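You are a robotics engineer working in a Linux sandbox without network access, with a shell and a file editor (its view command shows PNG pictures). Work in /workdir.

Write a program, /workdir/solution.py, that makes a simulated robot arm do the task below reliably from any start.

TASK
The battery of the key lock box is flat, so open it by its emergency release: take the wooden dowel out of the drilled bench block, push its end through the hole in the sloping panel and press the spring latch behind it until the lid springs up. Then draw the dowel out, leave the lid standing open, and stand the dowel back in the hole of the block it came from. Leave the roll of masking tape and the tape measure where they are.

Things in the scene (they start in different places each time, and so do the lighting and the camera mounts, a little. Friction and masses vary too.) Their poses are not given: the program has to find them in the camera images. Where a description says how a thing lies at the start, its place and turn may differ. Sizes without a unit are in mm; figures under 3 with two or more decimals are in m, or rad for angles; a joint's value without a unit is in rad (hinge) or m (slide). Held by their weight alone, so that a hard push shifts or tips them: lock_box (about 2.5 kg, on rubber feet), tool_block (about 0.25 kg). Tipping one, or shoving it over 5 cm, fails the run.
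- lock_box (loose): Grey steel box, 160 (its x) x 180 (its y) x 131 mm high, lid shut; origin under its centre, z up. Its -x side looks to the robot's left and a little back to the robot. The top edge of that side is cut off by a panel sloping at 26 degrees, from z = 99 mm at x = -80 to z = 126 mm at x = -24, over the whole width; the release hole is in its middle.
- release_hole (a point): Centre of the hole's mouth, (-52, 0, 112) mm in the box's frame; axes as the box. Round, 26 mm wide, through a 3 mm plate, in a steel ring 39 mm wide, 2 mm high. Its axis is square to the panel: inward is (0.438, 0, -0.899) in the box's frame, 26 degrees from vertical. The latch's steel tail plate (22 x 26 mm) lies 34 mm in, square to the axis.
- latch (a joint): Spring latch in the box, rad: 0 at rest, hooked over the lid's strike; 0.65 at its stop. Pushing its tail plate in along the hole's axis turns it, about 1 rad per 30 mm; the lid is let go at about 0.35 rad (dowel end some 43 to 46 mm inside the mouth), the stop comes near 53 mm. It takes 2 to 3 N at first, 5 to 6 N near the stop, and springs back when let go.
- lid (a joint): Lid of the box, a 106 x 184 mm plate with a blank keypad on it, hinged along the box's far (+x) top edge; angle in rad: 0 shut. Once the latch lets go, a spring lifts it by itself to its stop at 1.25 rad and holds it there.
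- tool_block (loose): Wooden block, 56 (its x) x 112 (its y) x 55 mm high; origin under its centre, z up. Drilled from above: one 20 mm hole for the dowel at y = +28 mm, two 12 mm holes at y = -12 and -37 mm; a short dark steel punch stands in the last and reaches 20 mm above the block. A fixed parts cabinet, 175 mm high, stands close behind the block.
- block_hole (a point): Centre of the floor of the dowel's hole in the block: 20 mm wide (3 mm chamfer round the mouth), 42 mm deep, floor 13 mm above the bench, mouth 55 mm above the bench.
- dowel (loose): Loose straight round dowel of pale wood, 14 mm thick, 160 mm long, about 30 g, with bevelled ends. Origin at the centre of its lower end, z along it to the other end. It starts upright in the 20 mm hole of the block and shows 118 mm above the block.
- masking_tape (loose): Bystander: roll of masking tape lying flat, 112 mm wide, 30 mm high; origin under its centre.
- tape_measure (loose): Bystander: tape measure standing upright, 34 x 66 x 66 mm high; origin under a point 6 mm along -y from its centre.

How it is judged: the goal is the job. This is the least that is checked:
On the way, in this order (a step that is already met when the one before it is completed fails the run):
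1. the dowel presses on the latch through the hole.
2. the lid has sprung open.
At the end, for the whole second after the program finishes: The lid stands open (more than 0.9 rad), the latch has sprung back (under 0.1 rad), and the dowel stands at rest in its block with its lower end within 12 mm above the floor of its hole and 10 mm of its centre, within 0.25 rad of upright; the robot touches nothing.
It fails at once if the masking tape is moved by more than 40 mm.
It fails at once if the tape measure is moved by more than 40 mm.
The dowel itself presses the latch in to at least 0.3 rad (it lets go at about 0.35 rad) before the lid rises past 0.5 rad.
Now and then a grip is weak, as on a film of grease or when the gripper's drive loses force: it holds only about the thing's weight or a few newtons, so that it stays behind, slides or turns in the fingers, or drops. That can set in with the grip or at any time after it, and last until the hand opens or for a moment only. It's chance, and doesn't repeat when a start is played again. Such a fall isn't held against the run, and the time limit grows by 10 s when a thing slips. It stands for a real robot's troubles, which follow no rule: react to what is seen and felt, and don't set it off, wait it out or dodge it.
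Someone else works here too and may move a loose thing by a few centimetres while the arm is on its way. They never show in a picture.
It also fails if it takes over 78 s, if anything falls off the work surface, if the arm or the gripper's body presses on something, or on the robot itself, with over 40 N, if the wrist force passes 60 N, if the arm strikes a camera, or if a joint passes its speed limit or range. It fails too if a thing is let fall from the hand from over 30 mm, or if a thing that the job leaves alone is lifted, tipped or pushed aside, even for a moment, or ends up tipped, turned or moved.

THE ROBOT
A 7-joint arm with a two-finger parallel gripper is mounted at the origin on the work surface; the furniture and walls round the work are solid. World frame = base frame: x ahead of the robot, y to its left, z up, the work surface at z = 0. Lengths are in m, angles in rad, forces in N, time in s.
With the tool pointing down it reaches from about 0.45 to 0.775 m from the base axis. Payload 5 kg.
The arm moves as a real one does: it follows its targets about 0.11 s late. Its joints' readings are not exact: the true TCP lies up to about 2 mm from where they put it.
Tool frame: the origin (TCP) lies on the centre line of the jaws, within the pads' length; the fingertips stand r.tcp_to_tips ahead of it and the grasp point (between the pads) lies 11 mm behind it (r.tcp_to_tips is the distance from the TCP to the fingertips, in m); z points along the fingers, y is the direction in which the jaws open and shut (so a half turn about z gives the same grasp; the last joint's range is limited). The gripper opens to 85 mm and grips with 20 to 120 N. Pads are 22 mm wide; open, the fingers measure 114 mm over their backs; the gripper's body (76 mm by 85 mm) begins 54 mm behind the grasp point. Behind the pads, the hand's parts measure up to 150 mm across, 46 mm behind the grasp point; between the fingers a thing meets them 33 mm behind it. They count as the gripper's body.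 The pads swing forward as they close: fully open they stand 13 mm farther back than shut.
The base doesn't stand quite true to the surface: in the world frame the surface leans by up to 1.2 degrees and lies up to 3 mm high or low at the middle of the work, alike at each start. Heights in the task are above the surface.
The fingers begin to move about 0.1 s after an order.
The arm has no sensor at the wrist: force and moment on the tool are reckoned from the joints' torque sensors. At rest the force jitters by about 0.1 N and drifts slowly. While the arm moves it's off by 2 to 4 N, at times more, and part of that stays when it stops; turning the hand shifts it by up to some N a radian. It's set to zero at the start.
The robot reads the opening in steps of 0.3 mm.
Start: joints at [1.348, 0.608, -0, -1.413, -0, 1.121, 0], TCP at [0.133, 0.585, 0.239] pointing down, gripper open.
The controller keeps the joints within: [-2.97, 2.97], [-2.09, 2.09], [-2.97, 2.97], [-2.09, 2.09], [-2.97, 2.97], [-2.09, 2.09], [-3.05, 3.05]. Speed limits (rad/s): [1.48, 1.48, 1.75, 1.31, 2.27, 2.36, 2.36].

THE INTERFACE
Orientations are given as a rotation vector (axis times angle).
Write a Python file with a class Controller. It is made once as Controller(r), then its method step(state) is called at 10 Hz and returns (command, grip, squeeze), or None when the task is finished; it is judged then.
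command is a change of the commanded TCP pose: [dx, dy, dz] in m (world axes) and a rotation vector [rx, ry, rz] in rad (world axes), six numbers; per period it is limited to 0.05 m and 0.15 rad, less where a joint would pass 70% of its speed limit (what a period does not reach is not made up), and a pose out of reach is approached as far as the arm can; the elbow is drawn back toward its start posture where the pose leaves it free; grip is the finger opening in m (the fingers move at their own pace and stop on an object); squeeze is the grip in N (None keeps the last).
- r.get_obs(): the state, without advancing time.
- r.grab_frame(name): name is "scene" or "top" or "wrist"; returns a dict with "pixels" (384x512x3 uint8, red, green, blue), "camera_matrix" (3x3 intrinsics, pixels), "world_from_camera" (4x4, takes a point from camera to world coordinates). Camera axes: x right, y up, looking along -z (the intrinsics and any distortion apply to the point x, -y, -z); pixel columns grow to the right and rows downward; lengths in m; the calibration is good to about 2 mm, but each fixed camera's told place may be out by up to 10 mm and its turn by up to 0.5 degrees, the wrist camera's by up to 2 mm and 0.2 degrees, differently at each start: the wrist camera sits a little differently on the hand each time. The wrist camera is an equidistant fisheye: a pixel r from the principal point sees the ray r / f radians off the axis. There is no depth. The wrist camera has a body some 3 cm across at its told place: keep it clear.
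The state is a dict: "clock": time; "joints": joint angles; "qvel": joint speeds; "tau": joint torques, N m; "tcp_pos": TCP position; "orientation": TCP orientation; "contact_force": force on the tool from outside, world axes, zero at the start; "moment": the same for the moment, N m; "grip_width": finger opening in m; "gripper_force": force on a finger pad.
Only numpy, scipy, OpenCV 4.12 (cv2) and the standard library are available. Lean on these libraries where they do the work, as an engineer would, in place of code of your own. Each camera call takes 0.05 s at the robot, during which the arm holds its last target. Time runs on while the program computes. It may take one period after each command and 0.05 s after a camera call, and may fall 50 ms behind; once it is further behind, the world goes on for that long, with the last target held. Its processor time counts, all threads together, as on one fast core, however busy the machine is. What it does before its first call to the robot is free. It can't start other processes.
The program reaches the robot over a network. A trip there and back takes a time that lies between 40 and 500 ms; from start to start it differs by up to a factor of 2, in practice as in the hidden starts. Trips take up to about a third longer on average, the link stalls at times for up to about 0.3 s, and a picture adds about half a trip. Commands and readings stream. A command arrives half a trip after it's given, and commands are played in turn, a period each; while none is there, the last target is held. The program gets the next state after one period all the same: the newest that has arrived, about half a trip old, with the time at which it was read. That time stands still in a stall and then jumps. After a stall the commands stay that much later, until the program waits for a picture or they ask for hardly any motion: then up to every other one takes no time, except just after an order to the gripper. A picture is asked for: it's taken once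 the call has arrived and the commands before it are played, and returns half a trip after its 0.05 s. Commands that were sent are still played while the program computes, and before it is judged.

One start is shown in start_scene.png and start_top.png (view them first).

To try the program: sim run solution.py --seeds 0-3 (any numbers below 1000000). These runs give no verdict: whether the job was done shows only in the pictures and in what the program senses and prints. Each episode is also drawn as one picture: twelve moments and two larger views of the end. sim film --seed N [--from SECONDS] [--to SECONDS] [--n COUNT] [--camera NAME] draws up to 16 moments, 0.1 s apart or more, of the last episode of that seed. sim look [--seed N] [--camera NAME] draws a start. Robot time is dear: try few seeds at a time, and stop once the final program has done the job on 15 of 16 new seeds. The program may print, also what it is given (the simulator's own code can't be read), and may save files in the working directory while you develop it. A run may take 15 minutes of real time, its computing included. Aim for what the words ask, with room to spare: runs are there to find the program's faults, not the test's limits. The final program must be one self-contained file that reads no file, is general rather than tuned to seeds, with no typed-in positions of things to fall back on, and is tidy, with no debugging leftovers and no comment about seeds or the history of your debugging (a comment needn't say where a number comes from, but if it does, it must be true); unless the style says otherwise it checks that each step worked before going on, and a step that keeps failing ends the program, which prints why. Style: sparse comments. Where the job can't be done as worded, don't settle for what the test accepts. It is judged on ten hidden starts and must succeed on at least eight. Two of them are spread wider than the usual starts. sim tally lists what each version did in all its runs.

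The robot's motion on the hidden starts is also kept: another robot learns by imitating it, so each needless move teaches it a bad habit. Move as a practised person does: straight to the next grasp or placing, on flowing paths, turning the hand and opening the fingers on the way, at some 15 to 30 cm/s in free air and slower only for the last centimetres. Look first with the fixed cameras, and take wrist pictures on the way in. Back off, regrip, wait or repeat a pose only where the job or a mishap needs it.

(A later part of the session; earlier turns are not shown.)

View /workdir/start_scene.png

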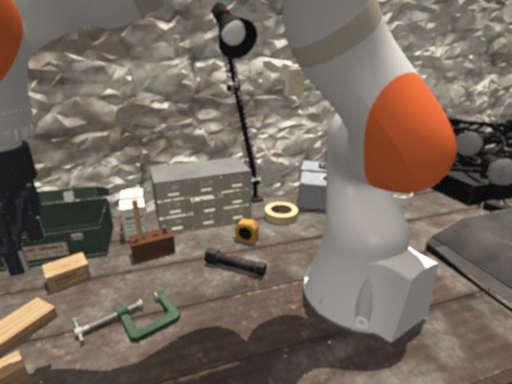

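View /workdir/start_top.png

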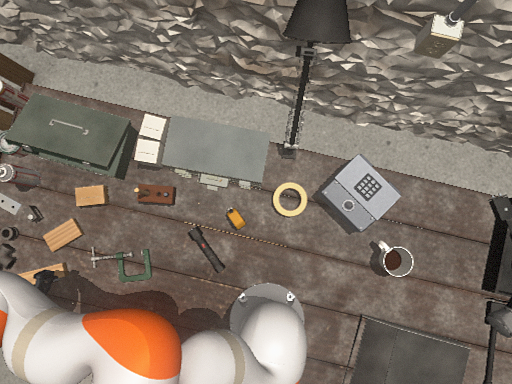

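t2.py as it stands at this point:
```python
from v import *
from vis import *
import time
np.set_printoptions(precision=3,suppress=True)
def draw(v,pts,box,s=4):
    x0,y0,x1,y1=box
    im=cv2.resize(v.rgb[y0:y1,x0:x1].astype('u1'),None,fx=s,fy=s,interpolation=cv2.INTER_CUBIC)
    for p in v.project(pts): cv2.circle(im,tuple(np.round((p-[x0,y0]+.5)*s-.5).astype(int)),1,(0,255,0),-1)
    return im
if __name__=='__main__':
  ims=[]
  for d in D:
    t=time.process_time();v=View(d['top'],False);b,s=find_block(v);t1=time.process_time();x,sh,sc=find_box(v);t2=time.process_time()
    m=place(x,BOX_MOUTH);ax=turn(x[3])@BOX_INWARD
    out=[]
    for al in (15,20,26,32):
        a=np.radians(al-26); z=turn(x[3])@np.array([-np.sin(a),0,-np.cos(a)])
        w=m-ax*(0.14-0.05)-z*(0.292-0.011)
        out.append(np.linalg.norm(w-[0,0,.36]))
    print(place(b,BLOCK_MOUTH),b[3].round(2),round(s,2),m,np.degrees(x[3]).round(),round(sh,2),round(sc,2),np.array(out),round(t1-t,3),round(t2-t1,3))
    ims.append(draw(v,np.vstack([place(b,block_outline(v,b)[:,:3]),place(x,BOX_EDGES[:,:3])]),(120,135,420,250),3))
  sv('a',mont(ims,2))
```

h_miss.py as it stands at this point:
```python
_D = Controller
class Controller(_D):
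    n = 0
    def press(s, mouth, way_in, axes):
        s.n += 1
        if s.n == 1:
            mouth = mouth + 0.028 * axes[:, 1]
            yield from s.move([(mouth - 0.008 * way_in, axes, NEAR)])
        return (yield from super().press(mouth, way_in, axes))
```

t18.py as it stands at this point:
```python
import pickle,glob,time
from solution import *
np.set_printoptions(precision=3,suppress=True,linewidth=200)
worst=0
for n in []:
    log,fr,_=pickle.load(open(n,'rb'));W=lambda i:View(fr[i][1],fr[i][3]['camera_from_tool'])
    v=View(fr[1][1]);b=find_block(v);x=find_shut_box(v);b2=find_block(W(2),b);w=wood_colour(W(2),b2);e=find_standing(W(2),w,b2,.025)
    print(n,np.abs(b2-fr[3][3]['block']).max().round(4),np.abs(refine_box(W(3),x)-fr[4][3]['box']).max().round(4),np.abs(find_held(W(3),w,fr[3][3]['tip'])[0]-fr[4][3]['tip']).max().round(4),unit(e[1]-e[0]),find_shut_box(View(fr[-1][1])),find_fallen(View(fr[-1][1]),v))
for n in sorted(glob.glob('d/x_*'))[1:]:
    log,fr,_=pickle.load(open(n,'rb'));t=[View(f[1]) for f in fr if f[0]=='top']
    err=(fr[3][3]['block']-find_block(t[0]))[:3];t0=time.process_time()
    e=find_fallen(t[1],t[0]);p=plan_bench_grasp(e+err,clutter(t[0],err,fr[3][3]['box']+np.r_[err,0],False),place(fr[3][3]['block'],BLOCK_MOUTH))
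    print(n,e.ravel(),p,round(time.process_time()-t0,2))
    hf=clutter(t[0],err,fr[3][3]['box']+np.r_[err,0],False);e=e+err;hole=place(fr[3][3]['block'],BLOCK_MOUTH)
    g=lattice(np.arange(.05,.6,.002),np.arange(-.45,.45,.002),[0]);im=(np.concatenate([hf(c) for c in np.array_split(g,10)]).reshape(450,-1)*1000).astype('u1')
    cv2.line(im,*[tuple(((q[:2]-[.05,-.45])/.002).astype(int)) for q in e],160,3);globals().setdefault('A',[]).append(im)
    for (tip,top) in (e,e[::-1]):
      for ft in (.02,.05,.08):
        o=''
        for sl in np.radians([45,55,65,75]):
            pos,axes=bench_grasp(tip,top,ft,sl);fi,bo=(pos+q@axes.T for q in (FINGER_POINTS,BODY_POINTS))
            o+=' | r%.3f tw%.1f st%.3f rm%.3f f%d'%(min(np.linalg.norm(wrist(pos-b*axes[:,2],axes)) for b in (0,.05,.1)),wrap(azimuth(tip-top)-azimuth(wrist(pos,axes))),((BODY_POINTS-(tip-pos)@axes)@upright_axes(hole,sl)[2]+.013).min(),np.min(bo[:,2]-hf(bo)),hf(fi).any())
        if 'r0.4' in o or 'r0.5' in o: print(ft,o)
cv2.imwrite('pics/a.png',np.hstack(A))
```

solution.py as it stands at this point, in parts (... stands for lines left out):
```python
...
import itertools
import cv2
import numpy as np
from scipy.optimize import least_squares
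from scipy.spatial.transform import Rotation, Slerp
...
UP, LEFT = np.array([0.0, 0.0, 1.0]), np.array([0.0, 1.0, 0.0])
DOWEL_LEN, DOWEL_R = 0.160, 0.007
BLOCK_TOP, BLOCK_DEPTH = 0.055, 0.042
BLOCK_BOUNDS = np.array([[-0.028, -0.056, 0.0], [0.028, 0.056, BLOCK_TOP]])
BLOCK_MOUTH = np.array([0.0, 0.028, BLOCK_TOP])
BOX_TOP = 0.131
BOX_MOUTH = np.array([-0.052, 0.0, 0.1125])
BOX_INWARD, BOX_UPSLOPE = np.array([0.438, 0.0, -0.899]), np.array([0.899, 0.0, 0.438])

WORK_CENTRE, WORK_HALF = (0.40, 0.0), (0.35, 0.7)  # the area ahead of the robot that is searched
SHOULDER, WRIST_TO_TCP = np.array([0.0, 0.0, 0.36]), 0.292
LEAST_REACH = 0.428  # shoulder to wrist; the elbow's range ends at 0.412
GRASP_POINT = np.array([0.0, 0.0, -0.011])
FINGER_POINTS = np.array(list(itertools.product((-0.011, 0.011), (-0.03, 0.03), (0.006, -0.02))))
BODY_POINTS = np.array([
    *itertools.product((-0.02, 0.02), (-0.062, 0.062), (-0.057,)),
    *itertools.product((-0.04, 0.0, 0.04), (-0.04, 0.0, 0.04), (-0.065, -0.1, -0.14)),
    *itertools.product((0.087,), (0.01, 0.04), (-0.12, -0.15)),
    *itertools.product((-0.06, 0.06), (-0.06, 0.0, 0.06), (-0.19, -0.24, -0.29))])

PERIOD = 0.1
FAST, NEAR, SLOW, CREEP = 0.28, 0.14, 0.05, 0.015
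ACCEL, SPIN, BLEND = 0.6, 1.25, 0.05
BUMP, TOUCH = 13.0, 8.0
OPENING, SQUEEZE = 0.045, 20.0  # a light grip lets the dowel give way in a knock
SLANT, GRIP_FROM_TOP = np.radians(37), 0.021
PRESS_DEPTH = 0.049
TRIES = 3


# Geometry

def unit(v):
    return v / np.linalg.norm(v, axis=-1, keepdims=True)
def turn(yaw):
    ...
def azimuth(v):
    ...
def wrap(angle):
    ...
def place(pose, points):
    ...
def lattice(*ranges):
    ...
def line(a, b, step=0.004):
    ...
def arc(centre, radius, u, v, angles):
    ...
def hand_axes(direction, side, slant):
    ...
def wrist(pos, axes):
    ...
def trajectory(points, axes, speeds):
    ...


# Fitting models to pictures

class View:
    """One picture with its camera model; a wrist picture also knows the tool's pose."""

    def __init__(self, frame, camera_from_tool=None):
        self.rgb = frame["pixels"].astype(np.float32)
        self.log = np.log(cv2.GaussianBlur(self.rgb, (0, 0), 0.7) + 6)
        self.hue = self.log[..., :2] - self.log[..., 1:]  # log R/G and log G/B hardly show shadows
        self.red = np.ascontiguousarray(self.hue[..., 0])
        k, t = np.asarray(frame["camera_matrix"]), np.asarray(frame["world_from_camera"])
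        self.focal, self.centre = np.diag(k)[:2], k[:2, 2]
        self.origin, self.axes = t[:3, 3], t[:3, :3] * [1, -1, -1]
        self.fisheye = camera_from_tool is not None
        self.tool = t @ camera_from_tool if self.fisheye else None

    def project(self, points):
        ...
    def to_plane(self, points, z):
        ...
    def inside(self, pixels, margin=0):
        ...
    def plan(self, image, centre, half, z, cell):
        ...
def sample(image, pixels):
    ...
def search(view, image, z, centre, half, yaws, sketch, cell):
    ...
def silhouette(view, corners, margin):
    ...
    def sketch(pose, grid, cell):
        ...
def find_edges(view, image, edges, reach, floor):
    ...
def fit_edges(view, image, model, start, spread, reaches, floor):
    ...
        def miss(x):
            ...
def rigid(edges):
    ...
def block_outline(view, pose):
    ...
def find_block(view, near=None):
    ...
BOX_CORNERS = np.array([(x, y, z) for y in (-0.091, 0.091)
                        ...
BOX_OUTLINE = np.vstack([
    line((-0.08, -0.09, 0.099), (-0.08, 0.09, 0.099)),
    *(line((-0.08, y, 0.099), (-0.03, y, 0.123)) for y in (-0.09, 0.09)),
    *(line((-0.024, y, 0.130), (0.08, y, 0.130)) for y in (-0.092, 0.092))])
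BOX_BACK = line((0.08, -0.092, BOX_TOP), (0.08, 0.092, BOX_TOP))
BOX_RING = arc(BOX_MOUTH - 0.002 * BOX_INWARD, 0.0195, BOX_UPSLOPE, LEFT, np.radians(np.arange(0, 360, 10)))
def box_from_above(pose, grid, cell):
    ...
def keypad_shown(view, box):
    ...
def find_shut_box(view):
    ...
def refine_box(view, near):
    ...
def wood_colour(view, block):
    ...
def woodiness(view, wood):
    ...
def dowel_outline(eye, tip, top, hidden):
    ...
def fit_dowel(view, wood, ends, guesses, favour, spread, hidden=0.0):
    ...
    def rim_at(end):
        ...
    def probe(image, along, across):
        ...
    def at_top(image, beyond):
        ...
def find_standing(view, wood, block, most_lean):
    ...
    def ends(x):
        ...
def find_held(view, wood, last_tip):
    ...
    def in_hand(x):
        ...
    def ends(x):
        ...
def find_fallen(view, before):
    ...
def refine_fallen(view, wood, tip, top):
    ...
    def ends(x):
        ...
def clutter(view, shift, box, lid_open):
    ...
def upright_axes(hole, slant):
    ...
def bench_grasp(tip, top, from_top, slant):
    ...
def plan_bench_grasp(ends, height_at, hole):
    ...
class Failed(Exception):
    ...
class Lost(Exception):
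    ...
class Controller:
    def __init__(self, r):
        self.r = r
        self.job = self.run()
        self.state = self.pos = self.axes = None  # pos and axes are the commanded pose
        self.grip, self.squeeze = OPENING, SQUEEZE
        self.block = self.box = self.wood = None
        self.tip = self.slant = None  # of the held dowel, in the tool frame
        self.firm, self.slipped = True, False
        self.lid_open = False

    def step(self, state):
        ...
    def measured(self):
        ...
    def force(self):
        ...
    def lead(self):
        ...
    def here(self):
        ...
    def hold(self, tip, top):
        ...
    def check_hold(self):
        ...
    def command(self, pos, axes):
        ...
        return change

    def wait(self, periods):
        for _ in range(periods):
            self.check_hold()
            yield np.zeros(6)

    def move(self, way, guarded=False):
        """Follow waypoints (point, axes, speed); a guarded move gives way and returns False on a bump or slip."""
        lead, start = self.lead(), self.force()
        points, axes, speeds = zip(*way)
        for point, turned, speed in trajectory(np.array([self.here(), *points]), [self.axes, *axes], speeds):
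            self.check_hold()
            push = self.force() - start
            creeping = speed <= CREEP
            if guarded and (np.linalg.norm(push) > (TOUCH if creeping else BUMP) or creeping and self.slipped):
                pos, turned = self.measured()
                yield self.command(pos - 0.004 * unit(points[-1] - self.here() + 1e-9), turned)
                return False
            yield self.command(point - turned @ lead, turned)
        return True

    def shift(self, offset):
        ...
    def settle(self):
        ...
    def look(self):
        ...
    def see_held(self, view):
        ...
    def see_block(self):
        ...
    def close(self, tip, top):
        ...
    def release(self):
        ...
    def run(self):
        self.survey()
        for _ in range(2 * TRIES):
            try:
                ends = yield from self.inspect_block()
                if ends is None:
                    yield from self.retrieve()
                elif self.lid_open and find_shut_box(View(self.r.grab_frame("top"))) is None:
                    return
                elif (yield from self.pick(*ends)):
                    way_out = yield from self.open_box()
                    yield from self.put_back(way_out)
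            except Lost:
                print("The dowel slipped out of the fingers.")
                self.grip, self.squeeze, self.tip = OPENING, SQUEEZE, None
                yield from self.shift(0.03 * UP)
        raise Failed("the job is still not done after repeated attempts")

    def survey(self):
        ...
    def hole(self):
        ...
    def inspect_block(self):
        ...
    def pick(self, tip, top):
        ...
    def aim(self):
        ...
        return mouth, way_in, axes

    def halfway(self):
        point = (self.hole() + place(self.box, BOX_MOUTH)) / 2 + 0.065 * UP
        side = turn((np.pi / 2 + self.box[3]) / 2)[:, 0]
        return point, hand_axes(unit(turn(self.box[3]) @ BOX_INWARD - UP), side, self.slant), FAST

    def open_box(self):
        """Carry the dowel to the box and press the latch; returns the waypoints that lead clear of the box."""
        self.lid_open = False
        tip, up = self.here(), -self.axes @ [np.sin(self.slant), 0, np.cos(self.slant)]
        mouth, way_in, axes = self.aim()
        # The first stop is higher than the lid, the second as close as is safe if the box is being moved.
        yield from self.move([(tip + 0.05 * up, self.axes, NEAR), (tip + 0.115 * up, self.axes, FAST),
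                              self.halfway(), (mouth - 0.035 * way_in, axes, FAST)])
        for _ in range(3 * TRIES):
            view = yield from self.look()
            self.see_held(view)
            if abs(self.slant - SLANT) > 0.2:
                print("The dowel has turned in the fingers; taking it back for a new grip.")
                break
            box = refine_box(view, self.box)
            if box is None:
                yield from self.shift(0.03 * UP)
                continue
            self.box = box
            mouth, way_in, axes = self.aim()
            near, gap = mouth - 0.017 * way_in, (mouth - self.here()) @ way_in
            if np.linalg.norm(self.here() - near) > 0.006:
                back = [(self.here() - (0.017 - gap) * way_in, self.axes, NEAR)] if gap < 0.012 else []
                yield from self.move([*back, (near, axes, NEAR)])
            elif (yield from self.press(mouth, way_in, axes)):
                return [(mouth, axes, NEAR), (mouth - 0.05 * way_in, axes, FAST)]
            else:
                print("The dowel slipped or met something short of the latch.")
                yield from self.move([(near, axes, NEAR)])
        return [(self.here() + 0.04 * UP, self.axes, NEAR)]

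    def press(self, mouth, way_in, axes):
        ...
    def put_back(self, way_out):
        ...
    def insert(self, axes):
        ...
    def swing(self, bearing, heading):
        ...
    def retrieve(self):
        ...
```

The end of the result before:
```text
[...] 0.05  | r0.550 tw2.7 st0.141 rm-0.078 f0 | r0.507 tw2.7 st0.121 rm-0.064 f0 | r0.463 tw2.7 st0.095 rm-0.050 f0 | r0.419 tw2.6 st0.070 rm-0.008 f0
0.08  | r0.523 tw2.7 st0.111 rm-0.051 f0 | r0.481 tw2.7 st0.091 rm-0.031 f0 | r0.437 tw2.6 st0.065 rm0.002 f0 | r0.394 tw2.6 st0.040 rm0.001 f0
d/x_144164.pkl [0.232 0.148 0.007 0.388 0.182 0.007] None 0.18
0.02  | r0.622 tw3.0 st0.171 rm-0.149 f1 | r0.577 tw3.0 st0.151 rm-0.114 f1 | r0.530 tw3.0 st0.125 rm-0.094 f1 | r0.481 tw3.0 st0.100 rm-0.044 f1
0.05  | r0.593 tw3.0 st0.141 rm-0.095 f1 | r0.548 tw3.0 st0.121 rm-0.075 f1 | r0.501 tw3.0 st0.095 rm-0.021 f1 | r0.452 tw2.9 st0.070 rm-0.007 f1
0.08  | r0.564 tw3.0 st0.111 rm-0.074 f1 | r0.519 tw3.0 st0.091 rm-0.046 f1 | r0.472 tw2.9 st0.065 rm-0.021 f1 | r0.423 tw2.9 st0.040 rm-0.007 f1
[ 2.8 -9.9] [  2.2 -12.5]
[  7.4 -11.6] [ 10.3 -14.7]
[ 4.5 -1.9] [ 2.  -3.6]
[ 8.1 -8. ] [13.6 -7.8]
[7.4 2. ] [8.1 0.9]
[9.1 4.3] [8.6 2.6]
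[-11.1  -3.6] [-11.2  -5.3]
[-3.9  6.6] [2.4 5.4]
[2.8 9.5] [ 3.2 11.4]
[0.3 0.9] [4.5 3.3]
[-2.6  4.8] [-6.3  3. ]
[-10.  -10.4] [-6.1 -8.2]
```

```bash
cd /workdir; cat > h_drop.py <<'E'
_D = Controller
class Controller(_D):
    k = 0
    def step(s, st):
        c = super().step(st)
        if c is not None and s.tip is not None and (s.k or WHEN(s)):
            s.k += 1
            if s.k < N: return c[0], 0.024, c[2]
        return c
E
t(){ (cat solution.py dev.py h_drop.py; echo "TAG='y';N=$3;WHEN=lambda s:$2") > probe.py; sim run probe.py --seeds $1; }
t 14 "s.pos[1]<-0.19" 4; t 21 "s.lid_open and s.pos[1]>-0.05" 4; t 22 "s.pos[2]>0.15" 9
```

```text
seed 14: ran (54.35 s, 0.92 s of it while the program computed)
  peaks (forces smoothed over 0.04 s; joint_speed as a share of its limit): {'wrist_N': 6.08, 'joint_speed': 0.63}
  printed:
      held 4.0 [ 83.7   0.  100. ] out 139.0 slant 37.0
    The dowel slipped out of the fingers.
      held 21.7 [129.2  -0.   54.3] out 144.8 slant 70.0
      held 36.7 [ 83.7  -0.  100. ] out 139.0 slant 37.0
      held 40.6 [ 82.4   0.4 100.2] out 138.4 slant 36.6
      held 41.5 [ 82.6   0.4 100. ] out 138.4 slant 36.7
      held 48.9 [ 82.9   0.3 100.4] out 138.9 slant 36.7
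    Done: the lid stands open and the dowel is back in its block.
    /workdir/d/y_141177.pkl
seed 14 drawn, picture: /workdir/pics/film_57_14.png
1 run
seed 21: ran (18.77 s, 0.68 s of it while the program computed)
  peaks (forces smoothed over 0.04 s; joint_speed as a share of its limit): {'wrist_N': 4.74, 'joint_speed': 0.69}
  printed:
      held 4.2 [ 83.7   0.  100. ] out 139.0 slant 37.0
      held 7.9 [82.7 -0.1 99.5] out 138.0 slant 36.8
      held 8.7 [83.  -0.1 98.9] out 137.8 slant 37.1
    The dowel slipped out of the fingers.
    Stopped: the fallen dowel lies out of reach or too close to other things
    /workdir/d/y_145105.pkl
seed 21 drawn, picture: /workdir/pics/film_58_21.png
1 run
seed 22: ran (26.54 s, 0.81 s of it while the program computed)
  peaks (forces smoothed over 0.04 s; joint_speed as a share of its limit): {'wrist_N': 5.36, 'joint_speed': 0.52}
  printed:
      held 4.0 [ 83.7  -0.  100. ] out 139.0 slant 37.0
    The dowel slipped out of the fingers.
      held 9.2 [ 83.7  -0.  100. ] out 139.0 slant 37.0
      held 12.9 [8.290e+01 1.000e-01 1.002e+02] out 138.7 slant 36.8
      held 13.8 [ 83.2   0.2 100.1] out 138.8 slant 36.9
      held 21.1 [8.310e+01 1.000e-01 1.001e+02] out 138.7 slant 36.9
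    Done: the lid stands open and the dowel is back in its block.
    /workdir/d/y_144859.pkl
seed 22 drawn, picture: /workdir/pics/film_59_22.png
1 run
```

```bash
cd /workdir; sim film --seed 14 --from 8 --to 37 --n 16 --camera top; python3 - <<'E'
import pickle,numpy as np
np.set_printoptions(precision=2,suppress=True,linewidth=200)
log,fr,_=pickle.load(open('/workdir/d/y_141177.pkl','rb'))
for st,p,a,t,g in log[70:330:4]: print('%.1f'%st['clock'],st['tcp_pos'],st['joints'],st['contact_force'].round(0),round(st['grip_width']*1e3))
E
```

View /workdir/pics/film_57_14.png

View /workdir/pics/film_58_21.png

```text
picture: /workdir/pics/part_3_14.png
8.6 [ 0.31 -0.23  0.28] [-0.09  0.28 -0.66 -1.89  0.19  1.23 -0.03] [-1.  2. -0.] 41
8.9 [ 0.31 -0.22  0.29] [-0.12  0.24 -0.59 -1.88  0.15  1.25 -0.01] [-1.  1. -2.] 45
9.3 [ 0.36 -0.16  0.28] [-0.03  0.2  -0.45 -1.91  0.11  1.17 -0.06] [-2.  0.  0.] 45
9.7 [ 0.41 -0.06  0.28] [ 0.09  0.19 -0.27 -1.92  0.06  1.05 -0.16] [-1.  2.  0.] 45
10.1 [0.41 0.05 0.28] [ 0.23  0.17 -0.11 -1.93  0.02  1.04 -0.27] [-1. -2. -1.] 45
10.5 [0.4  0.16 0.28] [ 0.37  0.2   0.02 -1.9  -0.01  1.04 -0.36] [-1. -2.  1.] 45
10.9 [0.37 0.26 0.25] [ 0.62  0.42  0.13 -1.71 -0.2   1.24 -0.25] [2. 1. 0.] 45
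11.3 [0.34 0.36 0.22] [ 0.86  0.7   0.16 -1.42 -0.33  1.51 -0.28] [-0.  1. -2.] 45
12.8 [0.32 0.41 0.21] [ 1.    0.87  0.13 -1.21 -0.36  1.67 -0.38] [-0.  0. -2.] 45
13.2 [0.31 0.39 0.22] [ 0.97  0.71  0.07 -1.38 -0.25  1.51 -0.25] [-1.  3. -1.] 45
13.6 [0.31 0.34 0.26] [ 0.88  0.4   0.   -1.71 -0.08  1.21 -0.03] [-0.  0.  0.] 45
14.0 [0.32 0.29 0.28] [ 0.81  0.21 -0.08 -1.9   0.02  1.04  0.2 ] [-0.  2. -0.] 45
14.4 [0.36 0.23 0.28] [ 0.75  0.2  -0.18 -1.91  0.04  1.04  0.53] [ 1.  3. -1.] 45
14.8 [0.39 0.18 0.28] [ 0.68  0.2  -0.28 -1.91  0.06  1.04  0.84] [-2.  1. -1.] 45
15.2 [0.41 0.12 0.28] [ 0.6   0.21 -0.36 -1.9   0.08  1.05  1.15] [-2.  2. -2.] 45
15.6 [0.42 0.06 0.28] [ 0.52  0.21 -0.44 -1.91  0.1   1.05  1.45] [0. 2. 0.] 45
16.0 [ 0.43 -0.02  0.28] [ 0.43  0.22 -0.53 -1.9   0.13  1.05  1.79] [-1.  2. -1.] 45
16.4 [ 0.42 -0.07  0.28] [ 0.33  0.22 -0.57 -1.91  0.14  1.05  2.07] [ 1. -0. -1.] 45
16.8 [ 0.4  -0.12  0.28] [ 0.24  0.24 -0.62 -1.91  0.15  1.06  2.34] [-1.  2. -0.] 45
17.2 [ 0.37 -0.17  0.27] [ 0.12  0.35 -0.67 -1.84  0.18  1.22  2.62] [ 1.  2. -0.] 45
17.6 [ 0.33 -0.21  0.24] [-0.03  0.48 -0.66 -1.8   0.23  1.31  2.83] [0. 1. 0.] 45
18.0 [ 0.32 -0.21  0.19] [-0.09  0.54 -0.6  -1.86  0.25  1.19  2.82] [-0.  0. -0.] 45
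18.9 [ 0.31 -0.2   0.1 ] [-0.18  0.66 -0.48 -1.92  0.29  0.99  2.8 ] [ 1.  0. -0.] 45
19.4 [ 0.3  -0.2   0.08] [-0.21  0.69 -0.44 -1.95  0.29  0.93  2.8 ] [0. 2. 1.] 45
19.8 [ 0.29 -0.19  0.05] [-0.24  0.74 -0.4  -1.98  0.31  0.85  2.79] [ 0. -0. -0.] 45
20.2 [ 0.29 -0.19  0.03] [-0.26  0.77 -0.38 -1.99  0.32  0.8   2.78] [-0.  1.  0.] 45
20.6 [ 0.28 -0.19  0.02] [-0.29  0.79 -0.34 -2.    0.3   0.76  2.79] [-1.  1.  0.] 45
20.9 [ 0.28 -0.19  0.02] [-0.31  0.8  -0.32 -2.    0.29  0.75  2.81] [-0.  1.  0.] 45
21.4 [ 0.28 -0.19  0.01] [-0.31  0.81 -0.31 -2.    0.29  0.73  2.81] [1. 1. 1.] 45
21.7 [ 0.28 -0.19  0.01] [-0.32  0.81 -0.3  -2.    0.29  0.73  2.81] [1. 1. 7.] 12
22.2 [ 0.28 -0.19  0.01] [-0.32  0.8  -0.31 -2.01  0.29  0.73  2.81] [ 0.  1. -1.] 12
22.5 [ 0.28 -0.19  0.03] [-0.31  0.77 -0.31 -2.    0.26  0.77  2.83] [-0.  1. -2.] 12
22.9 [ 0.3  -0.2   0.07] [-0.3   0.69 -0.33 -1.96  0.22  0.89  2.86] [-1. -0. -1.] 12
23.4 [ 0.31 -0.2   0.13] [-0.28  0.58 -0.36 -1.91  0.17  1.04  2.9 ] [ 1.  1. -3.] 12
23.8 [ 0.33 -0.21  0.23] [-0.25  0.45 -0.39 -1.79  0.12  1.28  2.93] [-2. -3. -2.] 12
24.1 [ 0.38 -0.18  0.27] [-0.2   0.33 -0.29 -1.8   0.06  1.22  2.73] [-2.  1. -2.] 12
24.5 [ 0.4  -0.15  0.28] [-0.19  0.21 -0.17 -1.88  0.04  1.07  2.43] [-0. -1.  0.] 12
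25.0 [ 0.42 -0.09  0.28] [-0.16  0.21 -0.05 -1.89  0.01  1.05  2.05] [ 1. -0. -2.] 12
25.4 [ 0.43 -0.04  0.28] [-0.13  0.2   0.05 -1.9  -0.01  1.04  1.71] [-1. -1. -2.] 12
25.7 [0.43 0.01 0.28] [-0.09  0.2   0.14 -1.9  -0.03  1.04  1.37] [-0.  1. -1.] 12
26.1 [0.42 0.07 0.28] [-0.03  0.19  0.22 -1.92 -0.05  1.04  1.  ] [ 1.  1. -1.] 12
26.6 [0.41 0.12 0.28] [ 0.02  0.19  0.29 -1.91 -0.06  1.04  0.63] [ 1.  0. -1.] 12
27.0 [0.39 0.16 0.28] [ 0.08  0.19  0.36 -1.93 -0.08  1.04  0.27] [-1. -0. -0.] 12
27.4 [0.37 0.2  0.28] [ 0.15  0.2   0.41 -1.92 -0.09  1.04 -0.09] [ 2.  1. -2.] 12
27.7 [0.34 0.24 0.28] [ 0.2   0.2   0.48 -1.92 -0.11  1.04 -0.42] [-2. -1. -1.] 12
28.2 [0.34 0.28 0.29] [ 0.45  0.33  0.48 -1.76 -0.38  1.27 -0.45] [ 1.  0. -2.] 12
28.6 [0.34 0.33 0.31] [ 0.79  0.55  0.4  -1.54 -0.67  1.63 -0.43] [-1.  0. -1.] 12
28.8 [0.33 0.36 0.3 ] [ 1.01  0.72  0.32 -1.42 -0.82  1.82 -0.51] [ 1. -1. -0.] 12
29.4 [0.32 0.4  0.26] [ 1.23  0.92  0.16 -1.34 -0.92  1.89 -0.6 ] [1. 0. 1.] 12
29.8 [0.31 0.4  0.22] [ 1.29  0.98  0.07 -1.34 -0.86  1.82 -0.59] [0. 1. 0.] 12
30.1 [0.31 0.4  0.22] [ 1.33  0.98 -0.01 -1.34 -0.82  1.78 -0.62] [0. 1. 1.] 12
30.6 [0.31 0.4  0.22] [ 1.37  0.99 -0.08 -1.33 -0.78  1.76 -0.64] [1. 1. 2.] 12
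31.0 [0.31 0.4  0.2 ] [ 1.41  1.03 -0.13 -1.33 -0.74  1.71 -0.64] [2. 1. 2.] 12
31.4 [0.31 0.4  0.19] [ 1.43  1.04 -0.18 -1.33 -0.71  1.69 -0.65] [ 2. -0.  1.] 12
31.8 [0.31 0.4  0.19] [ 1.46  1.05 -0.22 -1.32 -0.68  1.67 -0.66] [2. 1. 2.] 12
32.2 [0.31 0.4  0.17] [ 1.47  1.08 -0.25 -1.32 -0.65  1.65 -0.66] [-1. -0.  1.] 12
32.6 [0.31 0.4  0.15] [ 1.49  1.12 -0.27 -1.31 -0.63  1.63 -0.66] [-1.  1. -1.] 12
33.0 [0.31 0.4  0.15] [ 1.5   1.12 -0.29 -1.3  -0.61  1.62 -0.67] [-0.  0. -1.] 45
33.3 [0.3  0.43 0.15] [ 1.53  1.16 -0.3  -1.22 -0.58  1.68 -0.69] [ 1. -1. -2.] 45
33.8 [0.28 0.45 0.19] [ 1.56  1.14 -0.32 -1.16 -0.57  1.76 -0.74] [ 0.  1. -0.] 45
34.1 [0.28 0.45 0.22] [ 1.57  1.09 -0.34 -1.16 -0.56  1.77 -0.77] [-2.  0. -0.] 45
34.6 [0.3  0.43 0.21] [ 1.43  1.01 -0.33 -1.15 -0.35  1.73 -0.67] [-1.  0.  0.] 45
35.6 [0.32 0.41 0.2 ] [ 1.23  0.88 -0.29 -1.22 -0.12  1.62 -0.56] [-1.  1.  0.] 45
36.0 [0.32 0.4  0.17] [ 1.22  0.9  -0.27 -1.28 -0.13  1.53 -0.53] [0. 1. 0.] 45
36.4 [0.32 0.39 0.14] [ 1.21  0.92 -0.25 -1.32 -0.14  1.47 -0.51] [ 0.  1. -1.] 45
```

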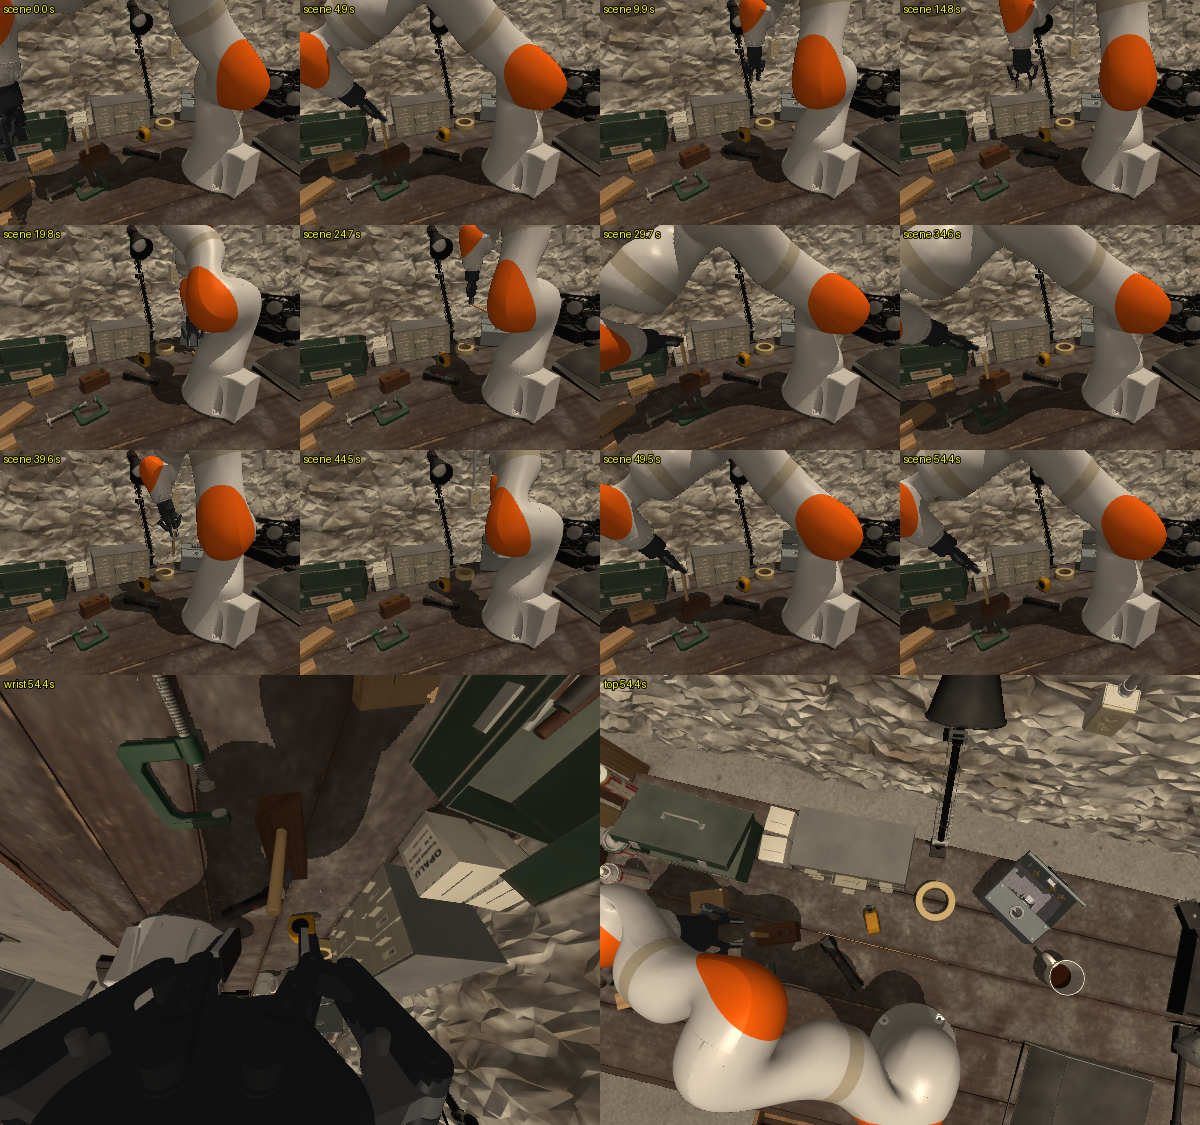

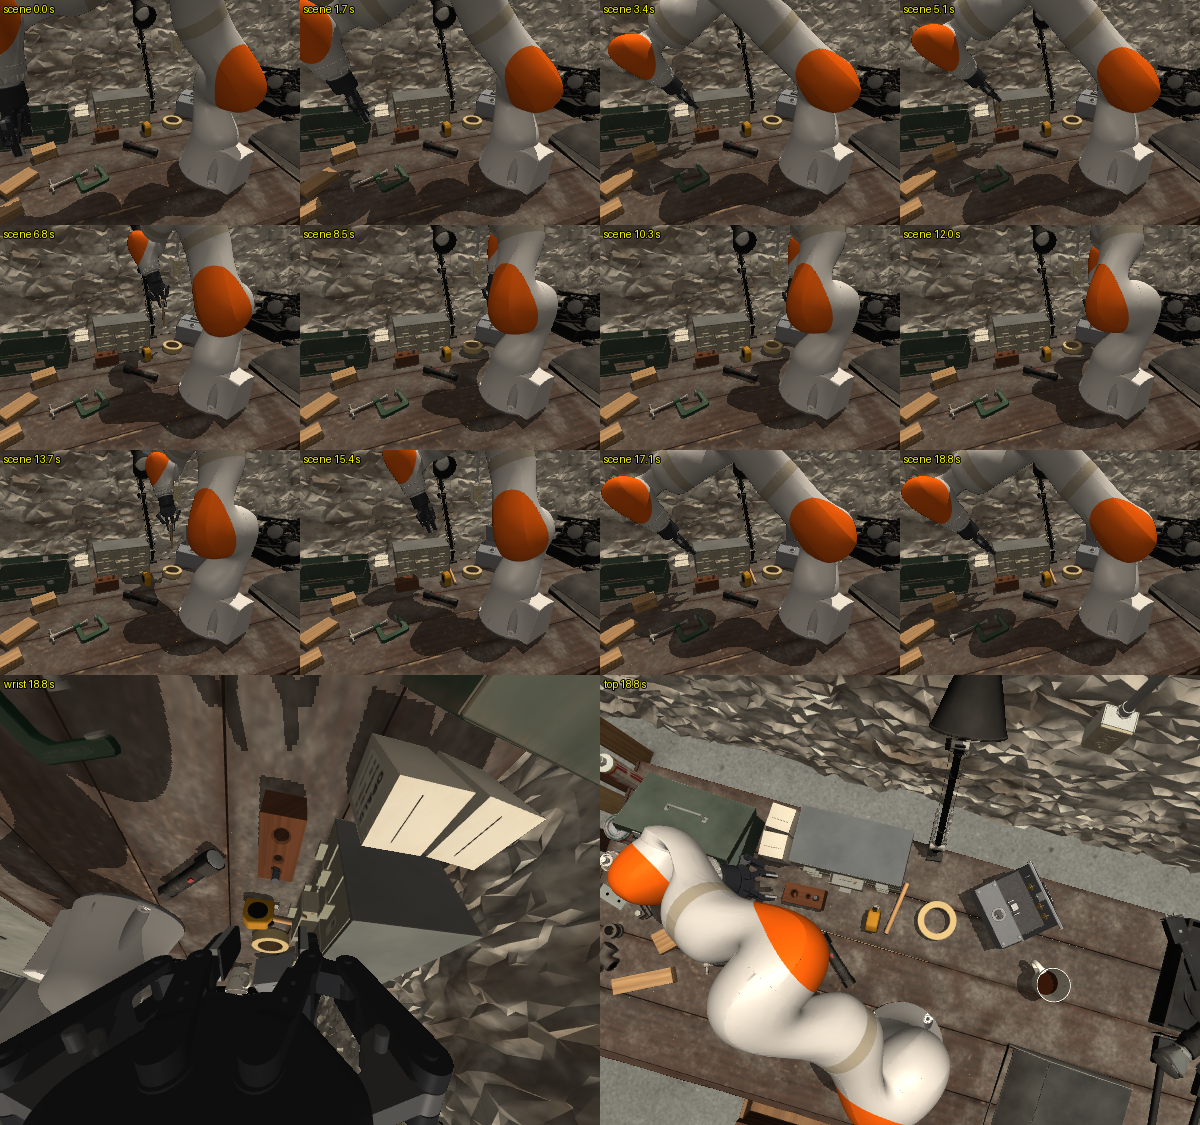

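```bash
cd /workdir; cat > t19.py <<'E'
from solution import *
np.set_printoptions(precision=3,suppress=True)
c=Controller(None);res=[]
for bx,by,hx,hy,yaw in itertools.product((.28,.42),(.17,.3,.46),(.31,.40),(-.19,-.33),np.radians([-28,-55,-85])):
    if np.hypot(bx,by)<.4: continue
    c.block=np.array([bx,by-.028,0,0]);c.box=np.r_[np.array([hx,hy,0])-turn(yaw)@BOX_MOUTH*[1,1,0],yaw]
    c.slant=SLANT;c.tip=GRASP_POINT+.139*np.array([np.sin(SLANT),0,np.cos(SLANT)])
    A=hand_axes(-UP,LEFT,SLANT);t=c.hole()-.042*UP;m,w,ax=c.aim();h=c.halfway()
    r=[np.linalg.norm(wrist(p-a@c.tip,a)) for p,a,_ in trajectory(np.array([t,t+.05*UP,t+.115*UP,h[0],m-.035*w,m+.049*w]),[A,A,A,h[1],ax,ax],[.14,.28,.28,.28,.05])]
    res.append((min(r),max(r),np.argmin(r)/len(r),np.degrees(np.arccos(min(1,w@turn(yaw)@BOX_INWARD))),bx,by,hx,hy,np.degrees(yaw)))
res=np.array(sorted(res));print(res[:8],res[:,1].max(),(res[:,0]<.414).sum(),len(res))
E
python3 t19.py; sed -i 's/mouth - 0.008 \* way_in/mouth - 0.017 * way_in/' h_miss.py
(cat solution.py dev.py h_miss.py; echo "TAG='m'") > probe.py; sim run probe.py --seeds 10 | grep -v drawn
(cat solution.py dev.py; echo "TAG='g'") > probe.py; sim run probe.py --seeds 20,27,16 | grep -v drawn
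```

```text
[[  0.394   0.696   0.5     0.      0.28    0.46    0.31   -0.33  -28.   ]
 [  0.398   0.556   0.44    0.      0.28    0.3     0.31   -0.33  -28.   ]
 [  0.406   0.696   0.529   5.975   0.28    0.46    0.31   -0.19  -28.   ]
 [  0.409   0.556   0.467   5.975   0.28    0.3     0.31   -0.19  -28.   ]
 [  0.421   0.696   0.509   0.      0.28    0.46    0.31   -0.33  -55.   ]
 [  0.423   0.763   0.569   5.975   0.42    0.46    0.31   -0.19  -28.   ]
 [  0.424   0.696   0.615   6.979   0.28    0.46    0.31   -0.19  -55.   ]
 [  0.424   0.556   0.604   6.979   0.28    0.3     0.31   -0.19  -55.   ]] 0.7632677945431401 4 60
seed 10: ran (24.27 s, 0.64 s of it while the program computed)
  peaks (forces smoothed over 0.04 s; joint_speed as a share of its limit): {'wrist_N': 49.09, 'joint_speed': 0.42}
  printed:
      held 4.2 [ 83.7   0.  100. ] out 139.0 slant 37.0
      held 7.9 [83.1 -1.3 99.7] out 138.4 slant 36.9
      held 8.7 [83.1 -1.3 99.7] out 138.4 slant 36.8
    The dowel slipped or met something short of the latch.
      held 11.8 [83.3 -1.4 98.2] out 137.3 slant 37.3
      held 18.9 [83.6 -1.5 98.6] out 137.9 slant 37.4
    Done: the lid stands open and the dowel is back in its block.
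    /workdir/d/m_144307.pkl
1 run
seed 20: ran (22.2 s, 0.68 s of it while the program computed)
  peaks (forces smoothed over 0.04 s; joint_speed as a share of its limit): {'wrist_N': 4.97, 'joint_speed': 0.45}; upsets: ['lock_box was moved 26 mm at 8.7 s']
  printed:
      held 4.3 [ 83.7   0.  100. ] out 139.0 slant 37.0
      held 8.0 [8.360e+01 1.000e-01 1.003e+02] out 139.2 slant 36.8
      held 8.9 [84.1  0.1 99.9] out 139.2 slant 37.1
      held 9.9 [ 84.    0.1 100. ] out 139.2 slant 37.1
      held 16.9 [ 83.7  -0.  100.2] out 139.2 slant 37.0
    Done: the lid stands open and the dowel is back in its block.
    /workdir/d/g_144058.pkl
seed 27: ran (23.13 s, 0.85 s of it while the program computed)
  peaks (forces smoothed over 0.04 s; joint_speed as a share of its limit): {'wrist_N': 4.68, 'joint_speed': 0.48}; upsets: ['lock_box was moved 32 mm at 8.6 s']
  printed:
      held 4.1 [ 83.7   0.  100. ] out 139.0 slant 37.0
      held 8.1 [ 82.6   0.9 100. ] out 138.4 slant 36.7
      held 9.0 [82.6  1.  99.8] out 138.2 slant 36.7
      held 10.1 [82.9  1.  99.5] out 138.2 slant 36.9
      held 17.4 [82.6  0.9 99.7] out 138.1 slant 36.7
    Done: the lid stands open and the dowel is back in its block.
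    /workdir/d/g_144891.pkl
seed 16: ran (25.21 s, 0.63 s of it while the program computed)
  peaks (forces smoothed over 0.04 s; joint_speed as a share of its limit): {'wrist_N': 47.55, 'joint_speed': 0.49}; upsets: ['lock_box was moved 20 mm at 9.3 s']
  printed:
      held 4.1 [ 83.7  -0.  100. ] out 139.0 slant 37.0
      held 7.9 [ 80.7  -0.3 104.1] out 140.6 slant 35.1
      held 8.8 [ 81.   -0.2 103.8] out 140.5 slant 35.3
    The dowel slipped or met something short of the latch.
      held 11.6 [76.8 -0.1 97.5] out 132.9 slant 35.4
      held 12.4 [77.1 -0.1 97.1] out 132.8 slant 35.6
      held 19.7 [76.7 -0.1 96.9] out 132.4 slant 35.5
    Done: the lid stands open and the dowel is back in its block.
    /workdir/d/g_144277.pkl
3 run
```

```bash
cd /workdir; python3 - <<'E'
s=open('solution.py').read()
s=s.replace("""        return point, hand_axes(unit(turn(self.box[3]) @ BOX_INWARD - UP), side, self.slant), FAST
""","""        axes = hand_axes(unit(turn(self.box[3]) @ BOX_INWARD - UP), side, self.slant)
        point[0] += 1.2 * max(LEAST_REACH - np.linalg.norm(wrist(point - axes @ self.tip, axes)), 0)
        return point, axes, FAST
""")
open('solution.py','w').write(s)
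E
python3 t19.py | cut -c 1-90
cat > t20.py <<'E'
import pickle
from solution import *
from t2 import draw
log,fr,_=pickle.load(open('d/g_144277.pkl','rb'))
print([(round(l[0]['clock'],1),round(l[0]['gripper_force'],1)) for l in log if l[3] is not None and l[0]['gripper_force']<19.5])
A=[]
for i in (3,4,5,6):
    v=View(fr[i][1],fr[i][3]['camera_from_tool']);e=find_held(v,fr[i][3]['wood'],fr[i][3]['tip'])
    A.append(draw(v,dowel_outline(v.origin,*[v.tool[:3,:3]@q+v.tool[:3,3] for q in e],0)[:,:3],(170,60,260,330),3))
cv2.imwrite('pics/a.png',np.hstack(A)[...,::-1])
E
python3 t20.py
```

View /workdir/pics/a.png

```text
[[  0.394   0.696   0.5     0.      0.28    0.46    0.31   -0.33  -28.   ]
 [  0.406   0.696   0.529   5.975   0.28    0.46    0.31   -0.19  -28.   ]
 [  0.408   0.556   0.46    0.      0.28    0.3     0.31   -0.33  -28.   ]
 [  0.409   0.556   0.467   5.975   0.28    0.3     0.31   -0.19  -28.   ]
 [  0.421   0.696   0.509   0.      0.28    0.46    0.31   -0.33  -55.   ]
 [  0.423   0.763   0.569   5.975   0.42    0.46    0.31   -0.19  -28.   ]
 [  0.424   0.696   0.615   6.979   0.28    0.46    0.31   -0.19  -55.   ]
 [  0.424   0.556   0.604   6.979   0.28    0.3     0.31   -0.19  -55.   ]] 0.763267794543
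[(4.3, 15.1), (4.4, 3.6), (4.5, 3.5), (4.6, 3.5), (4.7, 3.5), (4.8, 3.5), (4.9, 3.5), (5.0, 3.5), (5.1, 3.5), (5.2, 3.4), (5.3, 3.4), (5.4, 3.4), (5.5, 3.4), (5.6, 3.4), (5.7, 3.4), (5.8, 3.4), (5.9, 3.4), (6.0, 3.4), (6.1, 3.4), (6.2, 3.4), (6.3, 3.4), (6.4, 3.4), (6.5, 3.4), (6.6, 3.4)]
```

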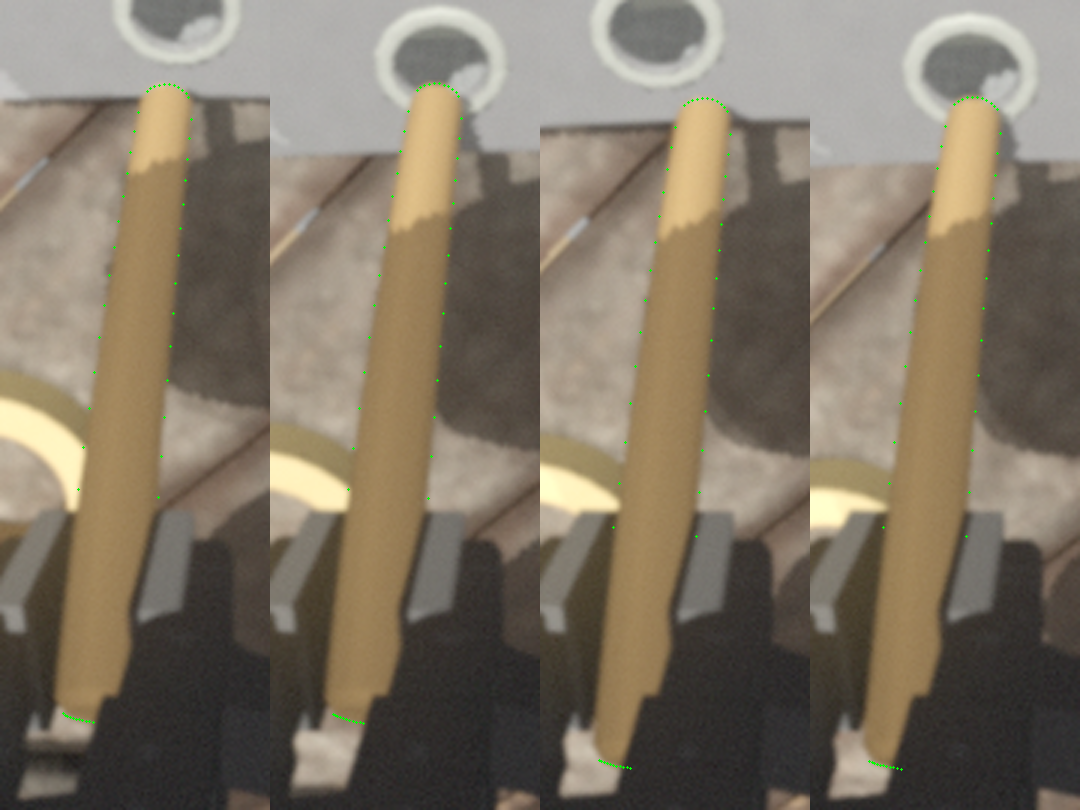

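```bash
cd /workdir; python3 - <<'E'
s=open('solution.py').read()
s=s.replace("""        axes = hand_axes(unit(turn(self.box[3]) @ BOX_INWARD - UP), side, self.slant)
        point[0] += 1.2 * max(LEAST_REACH - np.linalg.norm(wrist(point - axes @ self.tip, axes)), 0)
        return point, axes, FAST
""","""        point[:2] *= max(LEAST_RADIUS / np.linalg.norm(point[:2]), 1)
        return point, hand_axes(unit(turn(self.box[3]) @ BOX_INWARD - UP), side, self.slant), FAST
""")
s=s.replace("GRASP_POINT = np","LEAST_RADIUS = 0.35  # of the carried dowel from the base axis, for the same reason\nGRASP_POINT = np",1)
s=s.replace("def move(self, way, guarded=False):","def move(self, way, guarded=False, halt=lambda: False):")
s=s.replace('''"""Follow waypoints (point, axes, speed); a guarded move gives way and returns False on a bump or slip."""''','''"""Follow waypoints (point, axes, speed); False if halted or if, guarded, it gave way to a bump or slip."""''')
s=s.replace("""            self.check_hold()
            push =""","""            self.check_hold()
            if halt():
                return False
            push =""")
s=s.replace("""                elif (yield from self.pick(*ends)):
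""","""                elif (yield from self.pick(*ends)) and (yield from self.carry()):
""")
i=s.index("    def open_box");j=s.index("        for _ in range(3 * TRIES):")
s=s[:i]+'''    def carry(self):
        """Draw the dowel out and take it to the box; False, with it set back, if the grip fails on the way up."""
        tip, up = self.here(), -self.axes @ [np.sin(self.slant), 0, np.cos(self.slant)]
        mouth, way_in, axes = self.aim()
        way = [(tip + 0.05 * up, self.axes, NEAR), (tip + 0.115 * up, self.axes, FAST),
               self.halfway(), (mouth - FIRST_GAP * way_in, axes, FAST)]
        if (yield from self.move(way, halt=lambda: self.slipped and np.linalg.norm(self.here() - tip) < 0.06)):
            return True
        print("The grip has gone weak; setting the dowel back for a new one.")
        yield from self.move([(tip + 0.01 * up, self.axes, SLOW)], guarded=True)
        yield from self.release()
        return False

    def open_box(self):
        """Line the dowel up and press the latch; returns the waypoints that lead clear of the box."""
        self.lid_open = False
'''+s[j:]
s=s.replace("near, gap = mouth - 0.017 * way_in,","near, gap = mouth - LAST_GAP * way_in,").replace("(0.017 - gap)","(LAST_GAP - gap)")
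s=s.replace("PRESS_DEPTH = 0.049\n","FIRST_GAP, LAST_GAP = 0.035, 0.017  # where the tip waits for pictures, clear of a box that may be moved\nPRESS_DEPTH = 0.049\n")
s=s.replace("""        self.block = self.box = self.wood = None
""","""        self.camera_from_tool = self.overview = self.top_error = None
        self.block = self.box = self.wood = None
""")
open('solution.py','w').write(s)
E
python3 t19.py | cut -c 1-90 | head -3
cat > h_weak.py <<'E'
_D = Controller
class Controller(_D):
    k = 0
    def step(s, st):
        if s.tip is not None:
            s.k += 1
            if 4 < s.k < 12: st = dict(st, gripper_force=3.0)
        return super().step(st)
E
(cat solution.py dev.py h_weak.py; echo "TAG='w'") > probe.py; sim run probe.py --seeds 1 | grep -v drawn
```

```text
[[  0.413   0.696   0.529   5.975   0.28    0.46    0.31   -0.19  -28.   ]
 [  0.415   0.696   0.509   0.      0.28    0.46    0.31   -0.33  -28.   ]
 [  0.423   0.763   0.569   5.975   0.42    0.46    0.31   -0.19  -28.   ]
seed 1: ran (26.42 s, 0.42 s of it while the program computed)
  peaks (forces smoothed over 0.04 s; joint_speed as a share of its limit): {'wrist_N': 4.58, 'joint_speed': 0.37}
  printed:
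      held 4.9 [ 83.7   0.  100. ] out 139.0 slant 37.0
    The grip has gone weak; setting the dowel back for a new one.
      held 9.4 [ 83.7   0.  100. ] out 139.0 slant 37.0
      held 12.9 [ 76.2  -1.9 108.6] out 141.8 slant 32.4
      held 13.7 [ 75.9  -1.9 108.7] out 141.8 slant 32.3
      held 20.9 [ 76.   -1.9 108.4] out 141.6 slant 32.4
    Done: the lid stands open and the dowel is back in its block.
    /workdir/d/w_141199.pkl
1 run
```

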